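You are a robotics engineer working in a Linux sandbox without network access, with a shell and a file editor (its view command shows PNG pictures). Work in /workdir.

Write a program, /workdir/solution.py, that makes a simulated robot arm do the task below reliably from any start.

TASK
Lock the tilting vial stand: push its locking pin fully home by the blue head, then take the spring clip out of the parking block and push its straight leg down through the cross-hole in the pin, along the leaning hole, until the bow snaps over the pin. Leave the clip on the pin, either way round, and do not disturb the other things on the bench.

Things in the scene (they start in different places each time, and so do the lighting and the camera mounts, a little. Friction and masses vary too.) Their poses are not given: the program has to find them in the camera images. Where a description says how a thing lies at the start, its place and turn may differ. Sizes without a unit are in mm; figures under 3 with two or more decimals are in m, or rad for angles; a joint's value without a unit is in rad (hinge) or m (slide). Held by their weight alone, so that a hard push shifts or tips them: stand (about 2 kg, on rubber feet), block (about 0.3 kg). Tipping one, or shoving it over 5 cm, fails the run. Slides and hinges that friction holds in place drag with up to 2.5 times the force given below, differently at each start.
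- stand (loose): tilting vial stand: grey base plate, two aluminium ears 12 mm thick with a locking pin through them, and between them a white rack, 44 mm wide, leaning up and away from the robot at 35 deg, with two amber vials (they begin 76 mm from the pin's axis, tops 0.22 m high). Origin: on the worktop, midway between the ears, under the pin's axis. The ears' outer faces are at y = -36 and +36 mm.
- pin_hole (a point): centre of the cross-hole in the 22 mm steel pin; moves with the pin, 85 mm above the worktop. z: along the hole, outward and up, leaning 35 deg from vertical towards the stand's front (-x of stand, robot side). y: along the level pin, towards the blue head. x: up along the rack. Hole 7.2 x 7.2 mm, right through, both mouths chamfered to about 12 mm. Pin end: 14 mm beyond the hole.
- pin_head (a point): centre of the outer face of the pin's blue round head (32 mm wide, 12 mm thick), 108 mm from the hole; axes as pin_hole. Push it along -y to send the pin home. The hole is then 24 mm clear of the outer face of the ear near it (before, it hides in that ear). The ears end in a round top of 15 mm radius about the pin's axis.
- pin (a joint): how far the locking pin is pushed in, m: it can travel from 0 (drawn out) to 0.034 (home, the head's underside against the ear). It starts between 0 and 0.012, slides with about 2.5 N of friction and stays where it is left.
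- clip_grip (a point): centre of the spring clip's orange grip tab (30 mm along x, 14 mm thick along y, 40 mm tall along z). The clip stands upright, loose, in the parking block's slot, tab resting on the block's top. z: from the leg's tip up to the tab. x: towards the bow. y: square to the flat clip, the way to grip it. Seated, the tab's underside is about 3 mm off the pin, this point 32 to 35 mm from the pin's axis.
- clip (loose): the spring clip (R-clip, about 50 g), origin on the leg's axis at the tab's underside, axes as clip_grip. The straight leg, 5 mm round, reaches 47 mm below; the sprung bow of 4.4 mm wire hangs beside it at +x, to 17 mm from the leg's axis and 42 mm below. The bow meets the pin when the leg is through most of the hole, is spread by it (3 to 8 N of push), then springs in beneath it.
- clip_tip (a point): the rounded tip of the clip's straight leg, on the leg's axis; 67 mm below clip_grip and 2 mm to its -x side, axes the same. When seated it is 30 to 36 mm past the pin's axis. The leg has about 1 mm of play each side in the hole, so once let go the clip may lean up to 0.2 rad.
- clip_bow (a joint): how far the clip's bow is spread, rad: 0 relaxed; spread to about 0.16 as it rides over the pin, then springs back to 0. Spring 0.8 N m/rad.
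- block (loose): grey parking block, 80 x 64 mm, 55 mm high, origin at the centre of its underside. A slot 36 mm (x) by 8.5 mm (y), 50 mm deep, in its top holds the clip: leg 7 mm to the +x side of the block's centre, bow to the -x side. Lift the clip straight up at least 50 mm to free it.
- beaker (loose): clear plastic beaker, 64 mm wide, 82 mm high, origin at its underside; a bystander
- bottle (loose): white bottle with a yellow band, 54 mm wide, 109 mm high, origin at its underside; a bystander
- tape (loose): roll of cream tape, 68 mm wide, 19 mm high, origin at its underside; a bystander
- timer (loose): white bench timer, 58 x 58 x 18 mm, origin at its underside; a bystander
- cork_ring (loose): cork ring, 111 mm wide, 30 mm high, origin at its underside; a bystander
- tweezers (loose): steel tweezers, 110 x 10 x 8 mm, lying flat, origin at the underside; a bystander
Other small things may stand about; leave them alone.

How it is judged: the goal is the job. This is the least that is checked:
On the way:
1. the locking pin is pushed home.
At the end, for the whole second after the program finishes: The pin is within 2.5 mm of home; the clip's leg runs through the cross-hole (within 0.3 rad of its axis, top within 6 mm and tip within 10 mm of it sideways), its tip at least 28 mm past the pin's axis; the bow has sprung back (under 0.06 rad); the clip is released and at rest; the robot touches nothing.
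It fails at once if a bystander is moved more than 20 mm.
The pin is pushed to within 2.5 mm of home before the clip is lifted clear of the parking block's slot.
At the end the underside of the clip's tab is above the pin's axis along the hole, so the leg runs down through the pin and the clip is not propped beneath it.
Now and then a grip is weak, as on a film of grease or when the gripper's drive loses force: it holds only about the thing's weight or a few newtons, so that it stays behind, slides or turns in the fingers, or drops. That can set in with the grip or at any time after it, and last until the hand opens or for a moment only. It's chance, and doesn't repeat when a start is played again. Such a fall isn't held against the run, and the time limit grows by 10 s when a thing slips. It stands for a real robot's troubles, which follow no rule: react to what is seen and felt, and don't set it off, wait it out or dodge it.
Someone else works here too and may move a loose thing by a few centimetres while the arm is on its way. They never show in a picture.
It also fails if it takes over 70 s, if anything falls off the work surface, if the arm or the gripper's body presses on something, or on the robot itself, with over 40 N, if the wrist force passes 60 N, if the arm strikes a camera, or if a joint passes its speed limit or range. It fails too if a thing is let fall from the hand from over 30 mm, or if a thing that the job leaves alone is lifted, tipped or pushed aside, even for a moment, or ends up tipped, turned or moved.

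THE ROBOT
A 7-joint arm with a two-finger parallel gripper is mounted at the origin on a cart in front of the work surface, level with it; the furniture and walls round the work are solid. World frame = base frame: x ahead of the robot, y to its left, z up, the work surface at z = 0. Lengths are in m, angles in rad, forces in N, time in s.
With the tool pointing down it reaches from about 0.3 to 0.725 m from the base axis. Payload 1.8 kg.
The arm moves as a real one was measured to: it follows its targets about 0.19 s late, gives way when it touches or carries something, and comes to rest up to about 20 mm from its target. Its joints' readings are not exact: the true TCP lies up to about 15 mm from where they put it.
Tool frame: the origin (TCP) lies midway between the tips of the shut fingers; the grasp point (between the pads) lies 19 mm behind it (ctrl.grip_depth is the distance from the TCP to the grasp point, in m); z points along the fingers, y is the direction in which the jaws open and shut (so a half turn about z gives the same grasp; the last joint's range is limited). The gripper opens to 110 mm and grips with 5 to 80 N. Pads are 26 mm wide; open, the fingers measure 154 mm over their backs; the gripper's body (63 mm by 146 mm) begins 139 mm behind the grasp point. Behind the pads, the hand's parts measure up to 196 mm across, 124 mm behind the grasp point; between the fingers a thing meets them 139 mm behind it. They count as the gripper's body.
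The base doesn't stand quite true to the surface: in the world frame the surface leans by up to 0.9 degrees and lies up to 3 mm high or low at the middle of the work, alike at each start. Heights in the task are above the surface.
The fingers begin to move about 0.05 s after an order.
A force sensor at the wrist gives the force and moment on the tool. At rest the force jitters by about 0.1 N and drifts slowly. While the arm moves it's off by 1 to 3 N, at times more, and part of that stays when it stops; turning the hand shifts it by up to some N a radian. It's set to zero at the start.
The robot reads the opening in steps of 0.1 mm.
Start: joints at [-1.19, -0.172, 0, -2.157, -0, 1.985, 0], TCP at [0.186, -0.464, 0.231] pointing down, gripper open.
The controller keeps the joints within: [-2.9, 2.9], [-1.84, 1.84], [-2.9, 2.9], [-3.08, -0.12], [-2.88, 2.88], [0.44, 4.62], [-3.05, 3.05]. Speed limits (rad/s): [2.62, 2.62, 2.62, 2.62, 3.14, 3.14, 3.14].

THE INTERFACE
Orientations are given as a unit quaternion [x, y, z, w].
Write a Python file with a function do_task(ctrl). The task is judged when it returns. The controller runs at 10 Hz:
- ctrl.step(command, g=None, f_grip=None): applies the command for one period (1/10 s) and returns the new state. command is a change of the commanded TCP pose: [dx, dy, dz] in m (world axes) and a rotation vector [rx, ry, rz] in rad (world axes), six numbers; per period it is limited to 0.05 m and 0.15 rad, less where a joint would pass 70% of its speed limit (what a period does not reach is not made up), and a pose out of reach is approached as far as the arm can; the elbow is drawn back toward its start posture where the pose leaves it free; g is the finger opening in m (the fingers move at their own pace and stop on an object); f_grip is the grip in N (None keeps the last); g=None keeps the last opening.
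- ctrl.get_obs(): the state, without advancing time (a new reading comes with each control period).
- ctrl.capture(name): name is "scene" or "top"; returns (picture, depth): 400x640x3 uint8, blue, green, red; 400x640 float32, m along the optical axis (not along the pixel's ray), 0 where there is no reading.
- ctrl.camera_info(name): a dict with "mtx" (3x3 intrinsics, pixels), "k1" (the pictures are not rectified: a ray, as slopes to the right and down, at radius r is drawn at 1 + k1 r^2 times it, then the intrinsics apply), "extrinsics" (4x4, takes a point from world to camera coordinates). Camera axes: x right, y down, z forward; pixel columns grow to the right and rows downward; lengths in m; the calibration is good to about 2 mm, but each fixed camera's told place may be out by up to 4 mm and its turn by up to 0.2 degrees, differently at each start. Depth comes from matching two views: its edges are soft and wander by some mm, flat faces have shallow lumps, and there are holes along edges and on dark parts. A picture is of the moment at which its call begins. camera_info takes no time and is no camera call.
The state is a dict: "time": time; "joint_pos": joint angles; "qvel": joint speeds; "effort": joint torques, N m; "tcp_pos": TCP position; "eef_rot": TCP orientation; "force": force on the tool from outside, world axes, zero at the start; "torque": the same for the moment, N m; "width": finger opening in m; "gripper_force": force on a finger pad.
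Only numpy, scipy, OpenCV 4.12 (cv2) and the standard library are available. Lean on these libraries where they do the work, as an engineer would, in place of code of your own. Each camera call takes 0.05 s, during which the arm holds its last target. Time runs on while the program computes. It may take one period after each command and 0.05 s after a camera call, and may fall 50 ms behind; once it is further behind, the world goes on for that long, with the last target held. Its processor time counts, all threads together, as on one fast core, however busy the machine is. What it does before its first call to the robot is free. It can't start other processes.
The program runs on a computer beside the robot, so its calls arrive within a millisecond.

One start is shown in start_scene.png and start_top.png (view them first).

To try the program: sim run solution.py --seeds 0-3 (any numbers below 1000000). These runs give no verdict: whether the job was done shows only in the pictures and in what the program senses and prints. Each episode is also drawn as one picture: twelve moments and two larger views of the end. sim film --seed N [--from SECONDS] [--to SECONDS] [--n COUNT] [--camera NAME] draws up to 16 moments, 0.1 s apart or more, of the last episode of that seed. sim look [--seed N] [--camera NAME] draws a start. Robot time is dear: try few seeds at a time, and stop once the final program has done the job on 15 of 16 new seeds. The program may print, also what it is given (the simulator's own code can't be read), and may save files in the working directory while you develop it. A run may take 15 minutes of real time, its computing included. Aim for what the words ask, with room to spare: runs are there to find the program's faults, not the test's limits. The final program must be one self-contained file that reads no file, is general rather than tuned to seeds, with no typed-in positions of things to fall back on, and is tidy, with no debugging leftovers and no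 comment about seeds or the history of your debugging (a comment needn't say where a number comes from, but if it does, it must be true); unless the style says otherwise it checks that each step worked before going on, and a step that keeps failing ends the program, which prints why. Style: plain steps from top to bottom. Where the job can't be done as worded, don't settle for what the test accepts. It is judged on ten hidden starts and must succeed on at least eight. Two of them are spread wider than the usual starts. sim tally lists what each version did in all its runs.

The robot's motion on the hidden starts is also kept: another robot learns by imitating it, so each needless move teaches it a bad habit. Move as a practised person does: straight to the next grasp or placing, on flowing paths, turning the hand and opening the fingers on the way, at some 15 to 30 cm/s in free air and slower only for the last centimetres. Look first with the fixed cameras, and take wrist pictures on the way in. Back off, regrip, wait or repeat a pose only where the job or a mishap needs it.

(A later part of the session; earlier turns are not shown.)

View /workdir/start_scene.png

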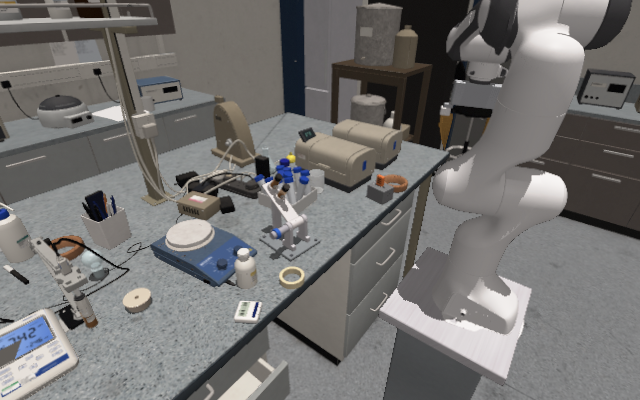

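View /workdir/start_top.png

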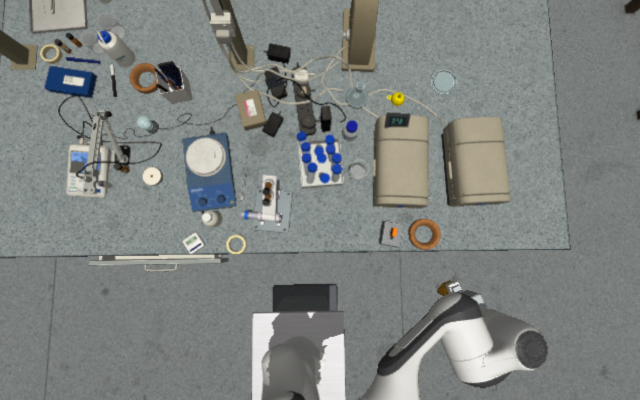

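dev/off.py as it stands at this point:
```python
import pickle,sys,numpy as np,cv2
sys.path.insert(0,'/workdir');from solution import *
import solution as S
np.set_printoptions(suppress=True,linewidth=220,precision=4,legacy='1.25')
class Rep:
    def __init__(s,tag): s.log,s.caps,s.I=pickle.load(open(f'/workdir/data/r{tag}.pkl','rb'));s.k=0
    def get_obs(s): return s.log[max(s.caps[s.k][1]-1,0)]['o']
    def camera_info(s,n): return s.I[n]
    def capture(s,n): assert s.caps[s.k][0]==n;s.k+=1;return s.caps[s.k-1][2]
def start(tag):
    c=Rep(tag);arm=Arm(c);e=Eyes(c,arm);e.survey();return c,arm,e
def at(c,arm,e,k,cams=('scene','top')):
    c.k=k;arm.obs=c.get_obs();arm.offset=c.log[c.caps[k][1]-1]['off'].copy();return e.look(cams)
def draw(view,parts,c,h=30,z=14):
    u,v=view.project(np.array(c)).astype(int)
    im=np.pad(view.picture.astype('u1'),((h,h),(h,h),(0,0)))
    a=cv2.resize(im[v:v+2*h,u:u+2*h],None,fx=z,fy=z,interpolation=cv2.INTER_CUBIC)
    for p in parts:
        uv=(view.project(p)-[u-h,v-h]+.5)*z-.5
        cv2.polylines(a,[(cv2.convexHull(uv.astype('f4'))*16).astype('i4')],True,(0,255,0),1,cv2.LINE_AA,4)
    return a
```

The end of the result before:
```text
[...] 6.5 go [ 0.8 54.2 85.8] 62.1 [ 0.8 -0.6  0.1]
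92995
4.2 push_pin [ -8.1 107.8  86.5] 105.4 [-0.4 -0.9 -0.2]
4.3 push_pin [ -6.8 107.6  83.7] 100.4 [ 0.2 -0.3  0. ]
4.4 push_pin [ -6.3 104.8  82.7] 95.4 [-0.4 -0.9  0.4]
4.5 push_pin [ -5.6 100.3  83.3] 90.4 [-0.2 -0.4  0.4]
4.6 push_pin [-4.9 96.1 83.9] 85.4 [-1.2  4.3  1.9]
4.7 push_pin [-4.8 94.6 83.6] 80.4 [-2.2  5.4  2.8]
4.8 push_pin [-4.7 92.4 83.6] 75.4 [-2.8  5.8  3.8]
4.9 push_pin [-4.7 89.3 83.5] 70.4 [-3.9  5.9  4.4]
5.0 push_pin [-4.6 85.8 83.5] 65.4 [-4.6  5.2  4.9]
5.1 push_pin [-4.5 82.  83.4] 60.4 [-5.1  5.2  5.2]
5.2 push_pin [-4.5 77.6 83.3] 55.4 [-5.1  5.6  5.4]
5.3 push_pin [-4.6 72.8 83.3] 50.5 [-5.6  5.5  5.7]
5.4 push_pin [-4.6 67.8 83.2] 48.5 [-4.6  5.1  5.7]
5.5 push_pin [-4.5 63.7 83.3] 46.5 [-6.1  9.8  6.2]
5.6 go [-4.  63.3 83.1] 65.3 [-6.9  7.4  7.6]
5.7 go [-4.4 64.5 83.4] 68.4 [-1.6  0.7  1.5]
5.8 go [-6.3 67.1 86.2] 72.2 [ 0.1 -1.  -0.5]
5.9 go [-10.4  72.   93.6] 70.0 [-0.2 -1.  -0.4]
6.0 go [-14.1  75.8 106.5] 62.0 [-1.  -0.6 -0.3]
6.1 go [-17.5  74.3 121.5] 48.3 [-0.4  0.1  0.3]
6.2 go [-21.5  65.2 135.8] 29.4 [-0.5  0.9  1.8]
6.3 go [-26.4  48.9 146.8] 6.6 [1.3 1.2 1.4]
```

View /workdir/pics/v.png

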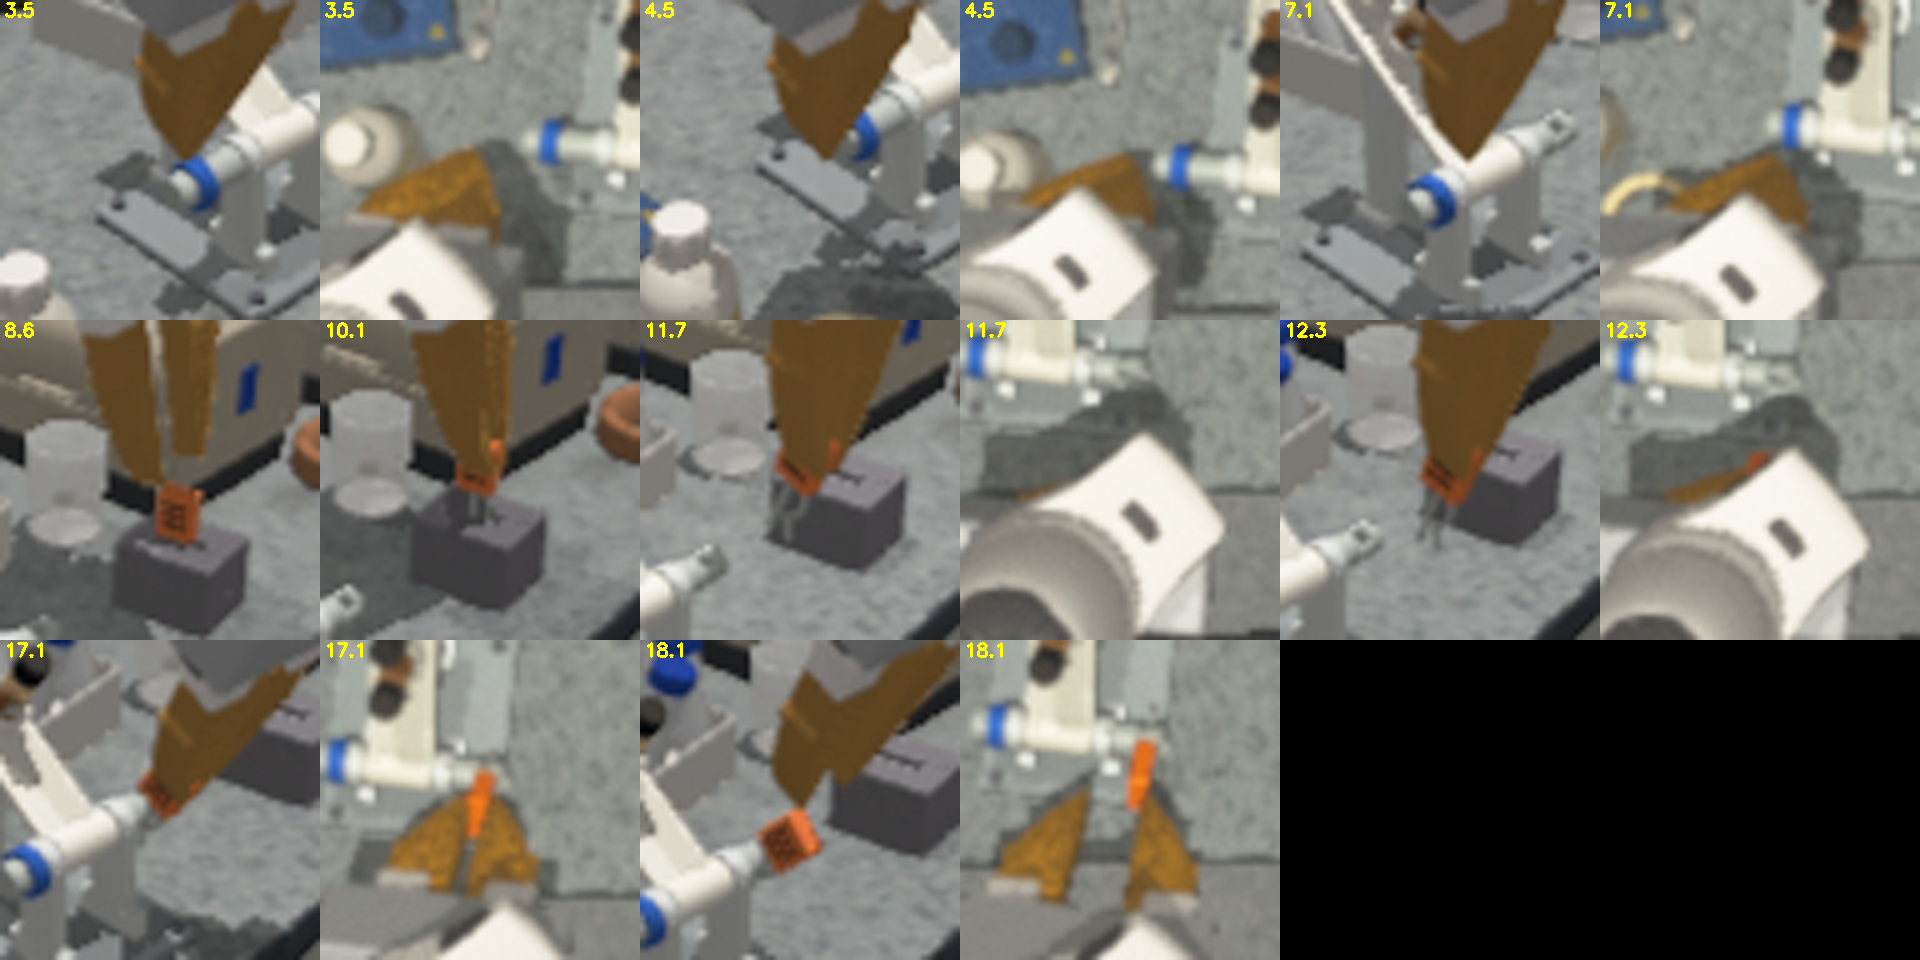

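```bash
cd /workdir; cat > dev/pq.py <<'E'
from off import *
c=Rep(sys.argv[1]);np.set_printoptions(precision=2)
for l in c.log:
    o=l['o']
    if float(sys.argv[2])<o['time']<float(sys.argv[3]):
        T=shift(*o['tcp_pos'])@turn(*Rotation.from_quat(o['eef_rot']).as_rotvec());g=gap(l['target'],T)
        print('%.1f'%o['time'],l['stack'][2][:8],(l['target'][:3,3]*1e3).round(),(g[:3]*1e3).round(1),np.degrees(g[3:]).round(1),o['joint_pos'],l['trim'].round(1),'lean %.0f'%np.degrees(np.arccos(-l['target'][2,2])))
E
python3 dev/pq.py 75698 10.5 16.5
```

```text
10.6 go [ 456. -166.  172.] [ 15.3 -22.4 -12.6] [-0.1  2.3  1.5] [-0.21  0.13 -0.11 -1.95 -0.09  1.86 -0.35] [-0.1 -1.5  1.   1.1 -0.4 -0.4  0. ] lean 12
10.7 go [ 447. -148.  177.] [ 21.1 -32.8 -10. ] [-0.1  3.8  1.9] [-0.21  0.1  -0.1  -1.98 -0.09  1.86 -0.33] [-0.1 -1.5  1.   1.1 -0.4 -0.4  0. ] lean 10
10.8 go [ 436. -125.  179.] [ 27.8 -41.7  -6.5] [0.  5.  2.2] [-0.21  0.05 -0.08 -2.03 -0.08  1.88 -0.3 ] [-0.1 -1.5  1.   1.1 -0.4 -0.4  0. ] lean 7
10.9 go [ 425. -103.  181.] [ 33.  -45.9  -4. ] [0.1 5.5 2.3] [-0.21 -0.02 -0.06 -2.11 -0.07  1.92 -0.27] [-0.1 -1.5  1.   1.1 -0.4 -0.4  0. ] lean 4
11.0 go [414. -80. 184.] [ 35.  -45.9  -2.1] [0.2 5.8 2.4] [-0.2  -0.11 -0.04 -2.2  -0.05  1.96 -0.22] [-0.1 -1.5  1.   1.1 -0.4 -0.4  0. ] lean 2
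11.1 go [403. -58. 186.] [ 34.8 -43.5  -0.5] [0.2 6.  2.5] [-0.19 -0.2  -0.01 -2.29 -0.04  2.   -0.18] [-0.1 -1.5  1.   1.1 -0.4 -0.4  0. ] lean 1
11.2 go [392. -36. 188.] [ 33.  -39.9   0.8] [0.1 6.1 2.6] [-0.17 -0.3   0.01 -2.39 -0.02  2.04 -0.13] [-0.1 -1.5  1.   1.1 -0.4 -0.4  0. ] lean 3
11.3 go [383. -17. 190.] [ 29.  -34.    1.7] [0.1 5.8 2.5] [-0.15 -0.4   0.04 -2.48 -0.    2.08 -0.08] [-0.1 -1.5  1.   1.1 -0.4 -0.4  0. ] lean 6
11.4 go [376.  -3. 192.] [ 23.  -26.3   2.5] [-0.1  5.1  2.3] [-0.13 -0.5   0.07 -2.57  0.02  2.11 -0.02] [-0.1 -1.5  1.   1.1 -0.4 -0.4  0. ] lean 7
11.5 go [371.   7. 193.] [ 15.9 -18.1   3. ] [-0.4  4.1  2. ] [-0.11 -0.58  0.1  -2.64  0.03  2.13  0.02] [-0.1 -1.5  1.   1.1 -0.4 -0.4  0. ] lean 8
11.6 go [368.  14. 193.] [  9.2 -12.    3.2] [-0.6  3.1  1.6] [-0.09 -0.66  0.12 -2.69  0.05  2.15  0.06] [-0.1 -1.5  1.   1.1 -0.4 -0.4  0. ] lean 9
11.7 go [366.  19. 194.] [ 4.1 -8.8  3.1] [-0.8  2.2  1.3] [-0.07 -0.71  0.13 -2.74  0.05  2.16  0.09] [-0.1 -1.5  1.   1.  -0.4 -0.4  0. ] lean 10
11.9 go [367.  22. 191.] [-5.4 -5.1  6.4] [-1.   0.8  0.7] [-0.05 -0.78  0.14 -2.79  0.06  2.17  0.12] [-0.1 -1.5  1.   1.  -0.4 -0.4  0. ] lean 10
12.0 go [372.  22. 184.] [-9.9 -5.1 11.8] [-1.   0.3  0.6] [-0.05 -0.79  0.14 -2.8   0.06  2.18  0.13] [-0.2 -1.5  1.   1.  -0.4 -0.4  0. ] lean 10
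12.1 go [377.  22. 179.] [-11.5  -5.5  14.5] [-0.9 -0.1  0.4] [-0.05 -0.79  0.14 -2.81  0.06  2.2   0.14] [-0.2 -1.5  0.9  1.  -0.4 -0.4  0. ] lean 10
12.2 go [380.  23. 175.] [-10.6  -5.8  13.5] [-0.8 -0.4  0.2] [-0.05 -0.77  0.14 -2.81  0.06  2.23  0.14] [-0.2 -1.4  0.9  1.  -0.3 -0.4  0. ] lean 10
12.3 go [382.  23. 172.] [-8.9 -5.7 10.2] [-0.7 -0.4  0. ] [-0.05 -0.75  0.14 -2.82  0.06  2.26  0.14] [-0.2 -1.4  0.9  1.  -0.3 -0.4  0. ] lean 10
12.5 insert_c [382.  23. 172.] [-4.7 -4.9  0.6] [-0.4  0.6 -0.1] [-0.05 -0.71  0.14 -2.82  0.06  2.29  0.15] [-0.1 -1.3  0.9  1.  -0.3 -0.4  0. ] lean 11
12.6 insert_c [383.  23. 171.] [-3.8 -4.5 -0.4] [-0.3  1.2 -0.2] [-0.05 -0.7   0.14 -2.82  0.06  2.3   0.15] [-0.1 -1.3  0.9  1.1 -0.3 -0.3  0. ] lean 12
12.7 insert_c [383.  23. 171.] [-2.3 -2.7  0.4] [-0.2  1.5 -0.1] [-0.05 -0.7   0.14 -2.82  0.06  2.31  0.15] [-0.  -1.3  1.   1.2 -0.2 -0.3  0. ] lean 12
12.8 insert_c [383.  23. 171.] [-1.   0.   1.3] [-0.   1.5  0.1] [-0.04 -0.71  0.14 -2.83  0.06  2.32  0.16] [ 0.  -1.3  1.   1.2 -0.2 -0.3  0. ] lean 13
12.9 insert_c [384.  23. 170.] [-0.3  2.4  1.8] [0.1 1.5 0.2] [-0.03 -0.72  0.14 -2.84  0.06  2.33  0.16] [ 0.  -1.3  1.   1.1 -0.2 -0.2  0. ] lean 14
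13.0 insert_c [384.  23. 170.] [-0.5  3.2  1.7] [0.2 1.4 0.2] [-0.03 -0.73  0.14 -2.85  0.06  2.35  0.17] [-0.  -1.4  0.9  1.1 -0.2 -0.2  0. ] lean 14
13.1 insert_c [385.  23. 170.] [-1.4  2.6  1.3] [0.2 1.4 0.1] [-0.02 -0.74  0.14 -2.87  0.06  2.36  0.17] [-0.1 -1.4  0.8  1.  -0.2 -0.2  0.1] lean 15
13.2 insert_c [385.  23. 169.] [-2.   1.6  0.8] [0.2 1.4 0.1] [-0.02 -0.76  0.14 -2.88  0.06  2.37  0.17] [-0.2 -1.4  0.8  1.  -0.2 -0.2  0.1] lean 16
13.3 insert_c [385.  23. 169.] [-2.1  0.7  0.7] [0.3 1.3 0. ] [-0.02 -0.77  0.14 -2.9   0.06  2.39  0.17] [-0.2 -1.3  0.8  1.  -0.2 -0.1  0.1] lean 17
13.4 insert_c [386.  23. 169.] [-1.7 -0.   0.8] [ 0.3  1.3 -0. ] [-0.02 -0.78  0.14 -2.91  0.06  2.4   0.17] [-0.3 -1.3  0.8  1.  -0.2 -0.1  0.1] lean 17
13.5 insert_c [386.  23. 168.] [-1.3 -0.4  0.9] [ 0.3  1.2 -0. ] [-0.02 -0.79  0.14 -2.92  0.06  2.42  0.17] [-0.2 -1.3  0.8  1.  -0.3 -0.   0.1] lean 18
13.6 insert_c [387.  22. 168.] [-1.  -0.2  0.9] [ 0.2  1.2 -0. ] [-0.02 -0.8   0.15 -2.93  0.06  2.43  0.17] [-0.2 -1.3  0.9  1.  -0.3 -0.   0.1] lean 19
13.7 insert_c [387.  22. 167.] [-0.9  0.2  0.8] [0.1 1.3 0. ] [-0.02 -0.81  0.15 -2.94  0.06  2.45  0.18] [-0.2 -1.3  0.9  1.  -0.3 -0.   0.1] lean 19
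13.8 insert_c [387.  22. 167.] [-1.   0.5  0.7] [0.1 1.3 0. ] [-0.02 -0.82  0.15 -2.96  0.06  2.46  0.18] [-0.2 -1.3  0.9  1.  -0.3  0.   0.1] lean 20
13.9 insert_c [388.  22. 167.] [-1.1  0.5  0.6] [0.1 1.3 0. ] [-0.02 -0.83  0.16 -2.97  0.06  2.47  0.18] [-0.2 -1.3  0.9  1.  -0.3  0.   0.1] lean 21
14.0 insert_c [388.  22. 166.] [-1.1  0.2  0.6] [ 0.2  1.3 -0. ] [-0.02 -0.84  0.16 -2.98  0.06  2.49  0.19] [-0.2 -1.3  0.9  0.9 -0.3  0.1  0.1] lean 21
14.1 insert_c [389.  22. 166.] [-1.1 -0.1  0.7] [ 0.2  1.2 -0. ] [-0.02 -0.85  0.16 -2.99  0.06  2.5   0.19] [-0.2 -1.3  0.9  0.9 -0.3  0.1  0.1] lean 22
14.2 insert_c [389.  22. 166.] [-1.1 -0.1  0.7] [ 0.2  1.2 -0. ] [-0.02 -0.86  0.16 -3.01  0.06  2.52  0.19] [-0.2 -1.2  0.9  1.  -0.3  0.1  0.1] lean 23
14.3 insert_c [389.  22. 165.] [-1.1  0.   0.8] [ 0.2  1.2 -0. ] [-0.01 -0.87  0.16 -3.02  0.06  2.53  0.19] [-0.2 -1.2  1.   1.  -0.3  0.1  0.1] lean 23
14.4 insert_c [390.  22. 165.] [-1.1  0.3  0.8] [ 0.2  1.2 -0. ] [-0.01 -0.88  0.17 -3.03  0.06  2.55  0.2 ] [-0.2 -1.2  1.   1.  -0.3  0.1  0.1] lean 24
14.5 insert_c [390.  22. 164.] [-1.   0.4  0.8] [0.1 1.2 0. ] [-0.01 -0.89  0.17 -3.04  0.06  2.56  0.2 ] [-0.2 -1.2  1.   1.  -0.3  0.1  0.1] lean 25
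14.6 insert_c [390.  22. 164.] [-2.7  8.6  0.3] [ 1.4  1.5 -0.6] [-0.03 -0.9   0.22 -3.05  0.14  2.56  0.18] [-0.2 -1.2  1.   1.  -0.3  0.1  0.1] lean 25
14.7 insert_c [391.  22. 164.] [-2.6 14.6  1.7] [ 1.9  1.5 -0.7] [-0.07 -0.92  0.3  -3.06  0.25  2.56  0.13] [-0.3 -1.2  1.   1.  -0.4  0.1  0. ] lean 26
14.8 insert_c [391.  22. 163.] [-1.1 17.8  3.2] [ 2.4  1.2 -0.7] [-0.12 -0.94  0.4  -3.06  0.39  2.56  0.05] [-0.3 -1.2  0.9  0.9 -0.4  0.2  0. ] lean 27
14.9 insert_c [392.  22. 163.] [ 1.6 16.4  4.3] [ 2.3  0.5 -0.7] [-0.19 -0.97  0.5  -3.07  0.54  2.56 -0.05] [-0.4 -1.2  0.9  0.9 -0.4  0.2  0. ] lean 27
15.0 press [393.  22. 161.] [ 1.3 11.6  5.7] [ 1.6 -0.4 -0.9] [-0.25 -1.01  0.6  -3.07  0.67  2.55 -0.13] [-0.4 -1.2  0.9  0.9 -0.5  0.2 -0. ] lean 27
15.1 press [394.  22. 159.] [0.3 2.9 7.4] [ 0.2 -0.9 -1. ] [-0.3  -1.04  0.66 -3.07  0.73  2.53 -0.18] [-0.5 -1.2  0.9  0.8 -0.5  0.1 -0. ] lean 27
15.2 press [396.  21. 157.] [-0.7 -4.3  8.9] [-1.  -0.9 -0.9] [-0.33 -1.05  0.68 -3.07  0.74  2.53 -0.2 ] [-0.5 -1.2  0.9  0.8 -0.6  0.1 -0.1] lean 27
15.3 press [397.  21. 155.] [-2.6 -8.   9.1] [-1.4 -0.6 -0.7] [-0.34 -1.04  0.68 -3.07  0.74  2.53 -0.22] [-0.5 -1.1  0.8  0.8 -0.6  0.  -0.1] lean 27
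15.4 press [399.  21. 153.] [-5.1 -8.7  8.2] [-1.3 -0.1 -0.6] [-0.34 -1.03  0.68 -3.07  0.75  2.53 -0.23] [-0.4 -1.1  0.8  0.8 -0.5 -0.  -0.1] lean 27
15.5 press [400.  21. 151.] [-7.4 -7.3  7. ] [-1.1  0.3 -0.4] [-0.34 -1.02  0.68 -3.07  0.75  2.53 -0.24] [-0.4 -1.1  0.8  0.8 -0.5 -0.  -0.1] lean 27
15.6 press [401.  21. 149.] [-7.8 -5.6  7.2] [-0.9  0.4 -0.3] [-0.34 -1.01  0.69 -3.07  0.76  2.54 -0.24] [-0.3 -1.1  0.7  0.9 -0.4 -0.  -0.1] lean 27
15.7 press [403.  20. 146.] [-7.1 -3.8  7.9] [-0.8  0.3 -0.2] [-0.34 -0.99  0.69 -3.07  0.77  2.56 -0.24] [-0.2 -1.   0.7  0.9 -0.4  0.  -0.1] lean 27
15.8 press [404.  20. 144.] [-6.4 -2.7  8.5] [-0.7  0.2 -0.1] [-0.34 -0.98  0.69 -3.06  0.77  2.57 -0.25] [-0.2 -1.   0.7  1.  -0.3  0.  -0.1] lean 27
15.9 press [406.  20. 141.] [-6.8 -2.1  9.9] [-0.6  0.2 -0.1] [-0.34 -0.96  0.7  -3.06  0.78  2.59 -0.25] [-0.1 -1.   0.6  1.  -0.3  0.  -0.1] lean 27
16.0 press [409.  20. 138.] [-7.2 -1.8 11.1] [-0.5  0.1 -0.1] [-0.35 -0.95  0.7  -3.06  0.79  2.6  -0.26] [-0.1 -1.   0.6  1.  -0.2  0.  -0.1] lean 27
16.1 press [411.  19. 135.] [-7.7 -1.7 11.5] [-0.5  0.  -0.1] [-0.35 -0.93  0.71 -3.06  0.8   2.62 -0.26] [-0.1 -1.   0.6  1.  -0.2  0.  -0.1] lean 27
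16.2 press [413.  19. 131.] [-7.9 -1.7 11.7] [-0.5 -0.  -0.1] [-0.35 -0.9   0.71 -3.06  0.8   2.65 -0.27] [-0.  -1.   0.5  1.  -0.2  0.  -0.1] lean 27
16.3 press [415.  19. 128.] [-8.  -1.4 11.9] [-0.4 -0.  -0.1] [-0.35 -0.88  0.72 -3.06  0.81  2.67 -0.27] [ 0.  -1.   0.5  1.  -0.1  0.  -0.1] lean 27
16.4 press [418.  18. 125.] [-8.  -0.9 12.2] [-0.4 -0.  -0.1] [-0.36 -0.85  0.72 -3.05  0.82  2.69 -0.28] [ 0.1 -0.9  0.5  1.  -0.1 -0.  -0.1] lean 27
16.5 press [420.  18. 121.] [-8.1 -0.5 12.4] [-0.3  0.  -0. ] [-0.36 -0.83  0.72 -3.05  0.83  2.71 -0.29] [ 0.1 -0.9  0.5  1.  -0.  -0.  -0.1] lean 27
```

```bash
cd /workdir; cat > dev/o6.py <<'E'
from off import *
import glob,time
np.set_printoptions(precision=1)
def votes_of(view,covers):
    b,g,r=cv2.split(view.picture)
    v=np.clip((r-1.9*g+.9*b)/(.10*r+3)-.6,-1,1)*(r-b>.25*r)-(r-b<=.25*r)
    for c in covers: cv2.fillConvexPoly(v,cv2.convexHull((view.project(c.corners)*16).astype(np.int32)),0,8,4)
    return v.astype('f4')
def scores(view,poses,covers):
    v=votes_of(view,covers);uv=view.project(np.einsum("nij,kj->nki",poses[:,:3,:3],TAB)+poses[:,None,:3,3])
    lo=np.floor(uv.min((0,1))).astype(int);hi=np.ceil(uv.max((0,1))).astype(int)+1
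    big=cv2.resize(v[lo[1]:hi[1],lo[0]:hi[0]],None,fx=3,fy=3);out=[]
    for p in (((uv-lo)*3+1)*16).astype('i4'):
        m=np.zeros(big.shape,'f4');cv2.fillConvexPoly(m,cv2.convexHull(p),1,8,4);out.append(np.vdot(m,big)/9)
    return np.array(out),v
PAR=box(np.arange(-.009,.0091,.003),np.arange(-.021,.04,.003),np.arange(-.6,.61,.15));PS=np.array([shift(x=x,z=z)@turn(y=a) for x,z,a in PAR])
T=[]
for f in sorted(glob.glob('data/r*.txt')):
    tag=f[6:11];c,arm,e=start(tag);held=None
    ks=[k for k,cp in enumerate(c.caps) if cp[0]=='scene' and cp[1] and c.log[cp[1]-1].get('hold')]
    i0=next(i for i,l in enumerate(c.log) if l['hold']);l=c.log[i0-1];arm.obs=l['o'];arm.offset=l['off'];h=np.linalg.inv(arm.pose)@e.clip
    held=shift(x=h[0,3],z=h[2,3])@facing(HAND_DOWN@turn(y=np.arctan2(h[0,2],-h[2,2])),h[:3,0])
    for n,k in enumerate(ks[:3]):
        V=at(c,arm,e,k,('scene',) if n==0 else('scene','top'))
        def ff(guess,sh,tu):
            def model(view,p):
                hand=shift(*arm.offset+p[:3])@view.hand;return hand_parts(view,hand,arm.width,hand@guess@shift(x=p[3],z=p[4])@turn(y=p[5]))
            return fit(V,model,[.002]*3+[sh,sh,tu],NARROW)
        p,s=ff(held,.002,.01);arm.offset=arm.offset+p[:3];held=held@shift(x=p[3],z=p[4]);p2,s2=ff(held,.004,.15)
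        hand=shift(*arm.offset)@V[0].hand;t=time.time();sc,v=scores(V[0],hand@held@PS,[hand_parts(V[0],hand,arm.width)['near']]);t=time.time()-t
        z=np.abs(PAR).sum(1).argmin();b=sc.argmax()
        print(tag,n,'sup %.2f'%s['tab'],'loose',p2[3:]*[1e3,1e3,57.3],'%.2f'%s2['tab'],'grid',PAR[b]*[1e3,1e3,57.3],'%.1f %.1f'%(sc[z],sc[b]),'%.3f'%t)
        if n!=1:
            a=draw(V[0],[place(hand@held,TAB),hand_parts(V[0],hand,arm.width)['near'].corners],(hand@held)[:3,3],13,9);V[0].picture=np.dstack([v*127+127]*3);T.append(np.hstack([a,draw(V[0],[],(hand@held)[:3,3],13,9)]))
cv2.imwrite('pics/v.png',np.vstack([np.hstack(T[i:i+4]) for i in range(0,24,4)]))
E
OMP_NUM_THREADS=1 python3 dev/o6.py
```

View /workdir/pics/v.png

```text
02423 0 sup 1.00 loose [-0.6 -0.4  0.5] 1.00 grid [ 0. -3.  0.] 20.2 20.3 0.009
02423 1 sup 0.86 loose [-1.   0.8 -1.5] 0.95 grid [0. 3. 0.] 16.7 16.9 0.008
02423 2 sup 0.82 loose [-0.8  0.3 -1.1] 0.85 grid [0. 3. 0.] 11.5 12.3 0.008
10117 0 sup 0.71 loose [-2.8 -0.7 -0.3] 1.00 grid [-3. -3.  0.] 21.0 24.6 0.007
10117 1 sup 0.73 loose [-1.8  0.8 -1.1] 0.81 grid [ 0. -0.  0.] 34.9 34.9 0.008
10117 2 sup 1.00 loose [-1.   0.5  0.7] 1.00 grid [ 0.  -0.   8.6] 14.9 15.7 0.008
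40979 0 sup 0.81 loose [-2.4 -0.3  1.1] 1.00 grid [-3.  -0.   8.6] 18.2 21.8 0.008
40979 1 sup 1.00 loose [-2.3  0.3 -0.5] 1.00 grid [ 0.  -0.   8.6] 15.8 16.4 0.008
40979 2 sup 1.00 loose [-1.   0.1  0.2] 1.00 grid [ 0. -0.  0.] 11.4 11.4 0.008
50557 0 sup 0.87 loose [-2.8 -0.8 -0.7] 1.00 grid [-3. -0.  0.] 19.9 22.7 0.008
50557 1 sup 0.95 loose [-3.   0.2  0.2] 0.97 grid [-3.  3.  0.] 0.9 5.8 0.009
50557 2 sup 0.92 loose [-3.4 -0.3  1.3] 1.00 grid [-3. -0.  0.] 3.4 8.4 0.008
52376 0 sup 1.00 loose [-0.9 -0.6  1.1] 1.00 grid [ 0. -3.  0.] 20.3 20.5 0.008
52376 1 sup 0.60 loose [-0.5  1.2 -0.9] 0.97 grid [ 0. -0.  0.] 23.8 23.8 0.009
52376 2 sup 1.00 loose [-0.1  0.7 -1.5] 1.00 grid [ 0. -0.  0.] 16.3 16.3 0.009
61596 0 sup 0.61 loose [-4.1 -0.8  3.1] 0.95 grid [-6. -3.  0.] 13.3 23.5 0.009
61596 1 sup 0.73 loose [-2.2  1.1  2.1] 1.00 grid [-3. -0.  0.] 10.4 16.4 0.009
61596 2 sup 0.89 loose [-1.   0.5  3.5] 0.95 grid [-3. -0.  0.] 8.6 14.6 0.010
72958 0 sup 0.91 loose [-1.2 -1.1  3.3] 1.00 grid [-3. -3.  0.] 31.6 35.2 0.008
72958 1 sup 0.95 loose [-0.9  0.3  0.2] 0.97 grid [ 0. -0.  0.] 17.3 17.3 0.009
72958 2 sup 0.97 loose [-0.8  0.8  1.5] 0.94 grid [ 0. -0.  0.] 12.2 12.2 0.009
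73542 0 sup 1.00 loose [-0.4 -0.5 -1.5] 1.00 grid [ 0. -0.  0.] 20.0 20.0 0.008
73542 1 sup 0.87 loose [-0.5  0.9 -1.7] 0.95 grid [ 0. -0.  0.] 25.1 25.1 0.009
73542 2 sup 0.91 loose [-0.3  0.3 -2.2] 0.95 grid [ 0. -0.  0.] 21.6 21.6 0.008
74235 0 sup 0.86 loose [-2.1 -0.7  0. ] 0.95 grid [-3. -0.  0.] 26.5 27.9 0.008
74235 1 sup 1.00 loose [-1.9  0.4  0.4] 1.00 grid [-3. -0.  0.] 12.7 14.8 0.008
74235 2 sup 0.97 loose [-1.2  0.1  1.4] 1.00 grid [-3. -0.  0.] 12.9 16.7 0.008
75698 0 sup 0.73 loose [-3.2 -0.8  2.2] 1.00 grid [-3. -3.  0.] 19.8 26.0 0.008
75698 1 sup 0.90 loose [-1.4 -0.5  2. ] 0.86 grid [ 0. -0.  0.] 26.7 26.7 0.008
75698 2 sup 0.63 loose [-1.  -0.3 -6.4] 0.69 grid [ 0.  -0.  -8.6] 35.7 37.8 0.009
86743 0 sup 0.91 loose [-2.4 -0.4 -0.1] 1.00 grid [-3.  -3.  -8.6] 33.6 33.7 0.008
86743 1 sup 1.00 loose [-0.8  0.1  1.7] 1.00 grid [ 0. -0.  0.] 13.5 13.5 0.009
86743 2 sup 1.00 loose [-0.1 -0.   0.8] 1.00 grid [ 0. -0.  0.] 10.6 10.6 0.009
92995 0 sup 1.00 loose [-0.1 -0.4  1.7] 1.00 grid [ 0. -0.  0.] 22.9 22.9 0.008
92995 1 sup 0.97 loose [-0.6  0.7 -0.1] 1.00 grid [ 0. -0.  0.] 23.0 23.0 0.008
92995 2 sup 1.00 loose [-0.5  0.4 -0.2] 1.00 grid [ 0. -0.  0.] 18.1 18.1 0.008
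```

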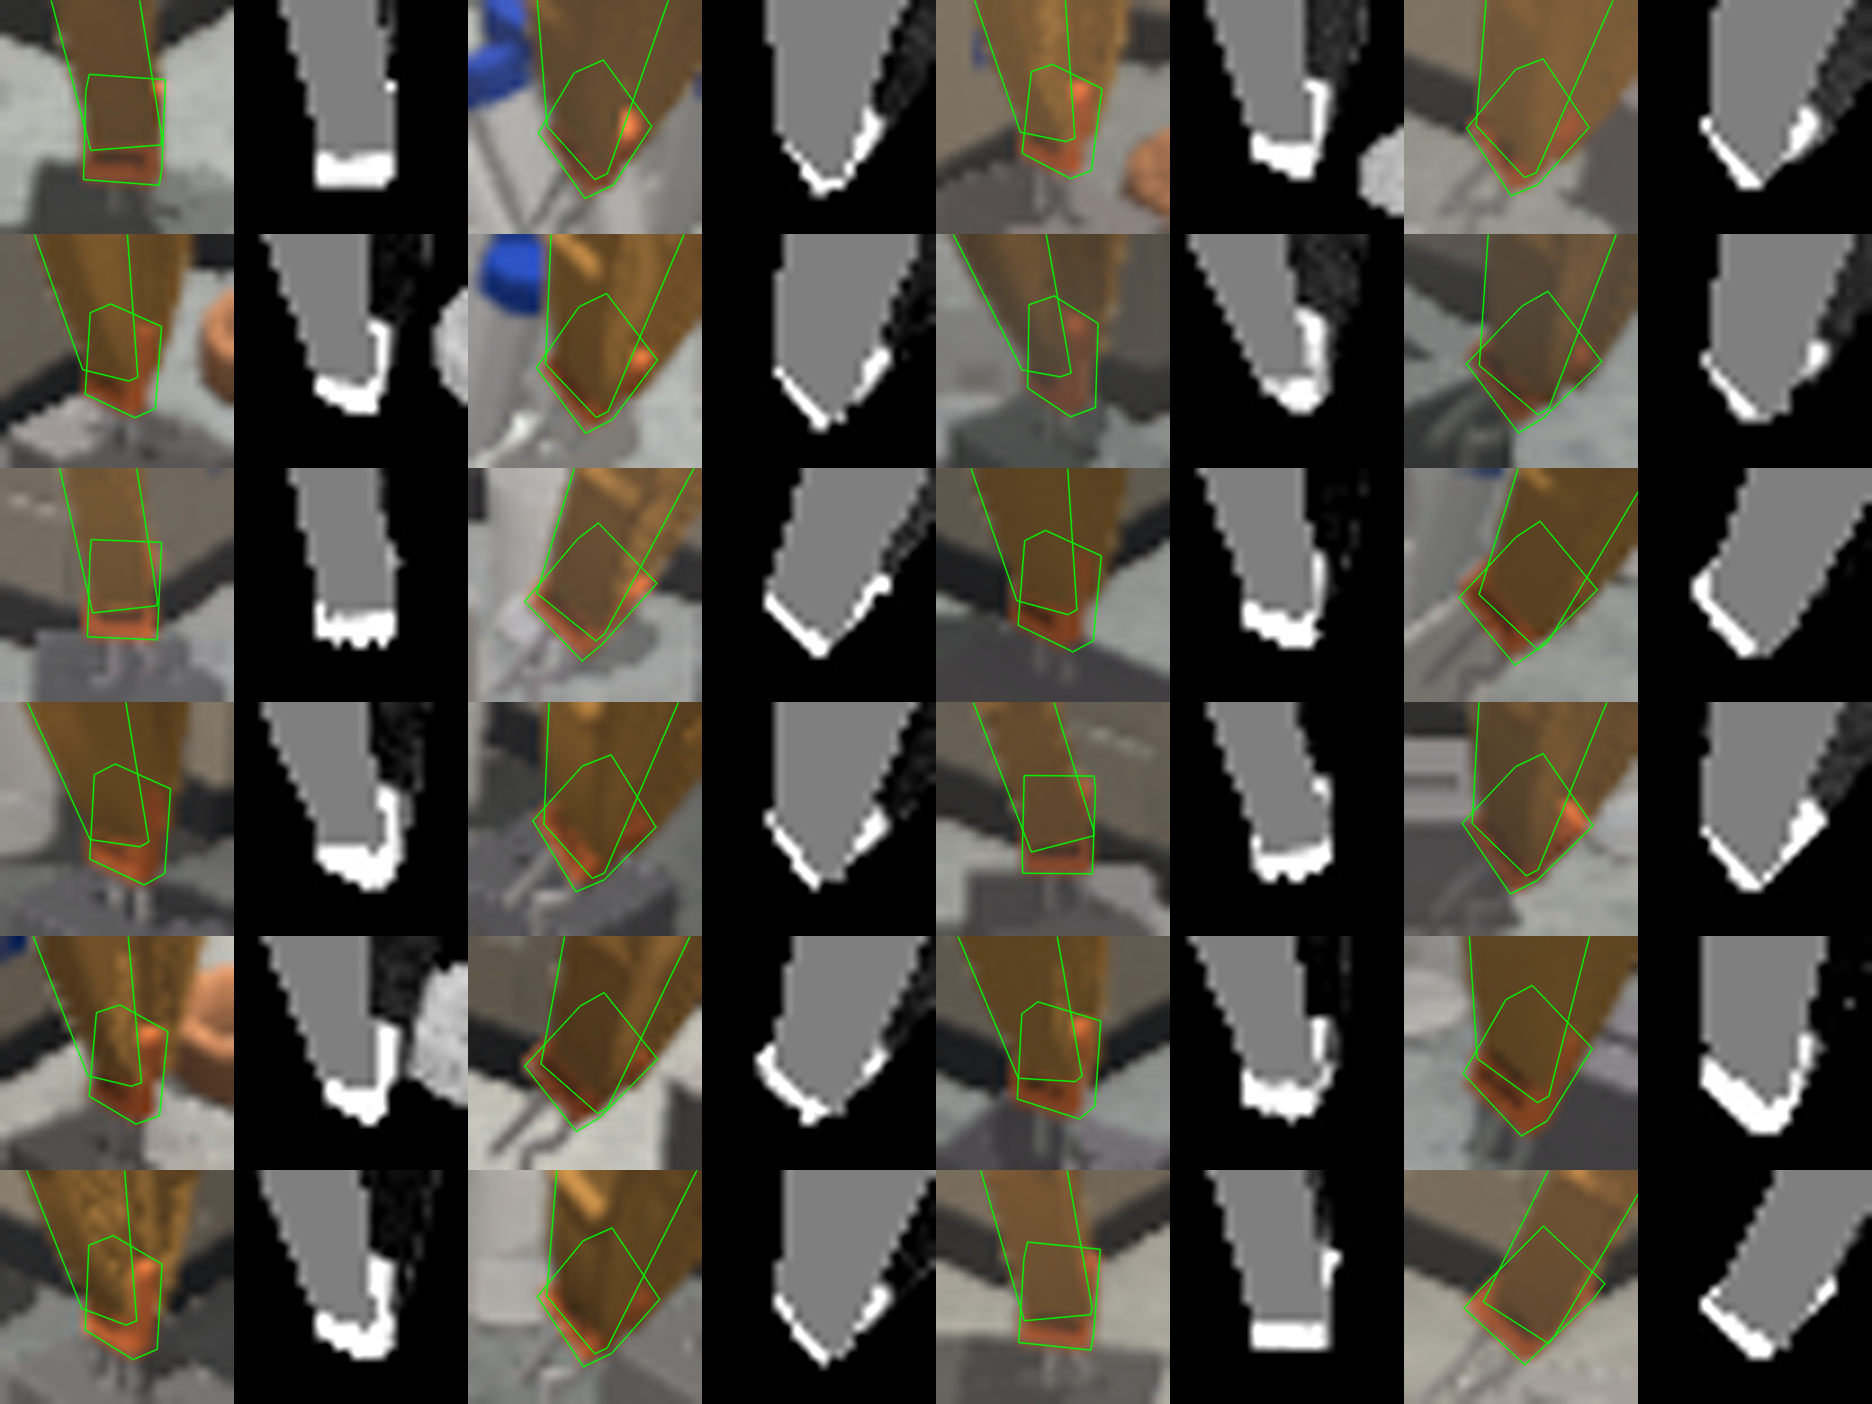

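```bash
cd /workdir; cat > dev/o7.py <<'E'
from off import *
import glob
np.set_printoptions(precision=1)
def dres(v,pts):
    uv=v.project(pts).astype('f4')[None];d=cv2.remap(v.depth,uv,None,0)[0];return np.median((d-(pts-v.eye)@v.axes[2])[d>0])*1e3
def fres(v,arm):
    hand=shift(*arm.offset)@v.hand;side=np.sign((v.eye-hand[:3,3])@hand[:3,1]);P=box(np.linspace(-.006,.006,3),[0],np.linspace(-.1,-.04,12));P[:,1]=side*(arm.width/2+.0055-P[:,2]/.112*.0365)
    return dres(v,place(hand,P))
for f in sorted(glob.glob('data/r*.txt')):
    tag=f[6:11];c,arm,e=start(tag);c.k=0;V0=e.look()
    ks=[k for k,cp in enumerate(c.caps) if cp[0]=='scene' and cp[1]];out=[]
    for n,k in enumerate(ks[1:7]):
        V=at(c,arm,e,k,('scene',) if n in(2,3) else('scene','top'));arm.offset=c.log[c.caps[k][1]]['off'].copy()
        if n==1: e.find_hand(V,.004,NARROW)
        p=(shift(*arm.offset)@V[0].hand)[:3,3]
        cl=V0[0].cloud();h=cl[:,2]-cl[:,:2]@e.plane[:2]-e.plane[2];m=(np.abs(h)<.012)&(np.linalg.norm(cl[:,:2]-p[:2],axis=1)<.15);ray=cl[m]-V0[0].eye;w=np.median(h[m]/ray[:,2]*(ray@V0[0].axes[2]))*1e3
        if n in(0,1,2,5): out.append('%s %5.1f'%(arm.offset*1e3,fres(V[0],arm)-w))
    print(tag,*out,sep=' | ')
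E
OMP_NUM_THREADS=1 python3 dev/o7.py
```

```text
02423 | [-3.4 -2.1 -4.1] -13.3 | [-2.9 -2.4 -4.3] -10.8 | [ 1.9  1.2 -4.6]  -7.8 | [-3.2  1.  -5.2]  -5.0
10117 | [-3.2 -2.  -4.5] -21.5 | [-2.6 -0.7 -5.9] -14.6 | [ 2.4  2.2 -5.4]  -9.2 | [-1.5  3.9 -6.8] -10.7
40979 | [ 0.3 -2.3 -0.6] -13.7 | [ 1.2 -2.4 -2. ] -13.3 | [ 6.1  2.9 -3.8] -10.1 | [ 1.9  2.1 -4.2]  -1.7
50557 | [-2.9 -2.3 -3. ] -21.6 | [-3.2 -1.4 -3.8] -14.8 | [ 2.6  3.2 -5. ] -13.3 | [-0.9  6.  -5.5]   0.7
52376 | [-3.  -5.9 -0.9] -12.6 | [-3.  -4.8 -0.7]  -5.6 | [ 2.7 -2.1 -2.1]  -9.4 | [-2.1 -0.  -3.1]  -1.6
61596 | [-2.4 -9.  -4.2] -25.0 | [-2.4 -8.2 -4.6] -21.5 | [ 2.8 -4.1 -6.5]  -9.0 | [-2.9 -2.8 -6.1]  -9.6
72958 | [-9.7 -4.3 -5.5] -12.8 | [-9.2 -4.5 -4.3] -15.4 | [-5.2 -0.2 -6.9]  -3.2 | [-8.4  1.3 -7.5]  -7.8
73542 | [-8.3 -2.2 -3.9] -13.6 | [-7.3 -2.6 -5.2] -15.2 | [-2.   2.9 -5.8]  -5.9 | [-6.9  4.2 -6. ]  -3.6
74235 | [-5.4 -0.8 -2.7]  -7.8 | [-3.9  0.  -3.9]  -7.4 | [ 0.8  3.7 -4.6]  -6.0 | [-2.   3.5 -5.3]  -8.8
75698 | [-0.4 -5.  -3.3] -17.4 | [-0.4 -4.2 -3.3] -16.6 | [ 4.6 -0.4 -4.9] -10.0 | [ 1.  -1.5 -6.3] -14.2
86743 | [-0.2 -2.  -6.2] -12.0 | [-0.2 -1.5 -6.4] -12.2 | [ 3.4  1.9 -7.9]  -6.5 | [ 0.2  2.  -8.3]  -1.8
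92995 | [-5.6 -2.4  1.1]  -9.8 | [-5.6  0.8 -0.3]  -2.5 | [-1.   0.9  0.2] -11.0 | [-4.4  2.9 -0.3]  -1.4
```

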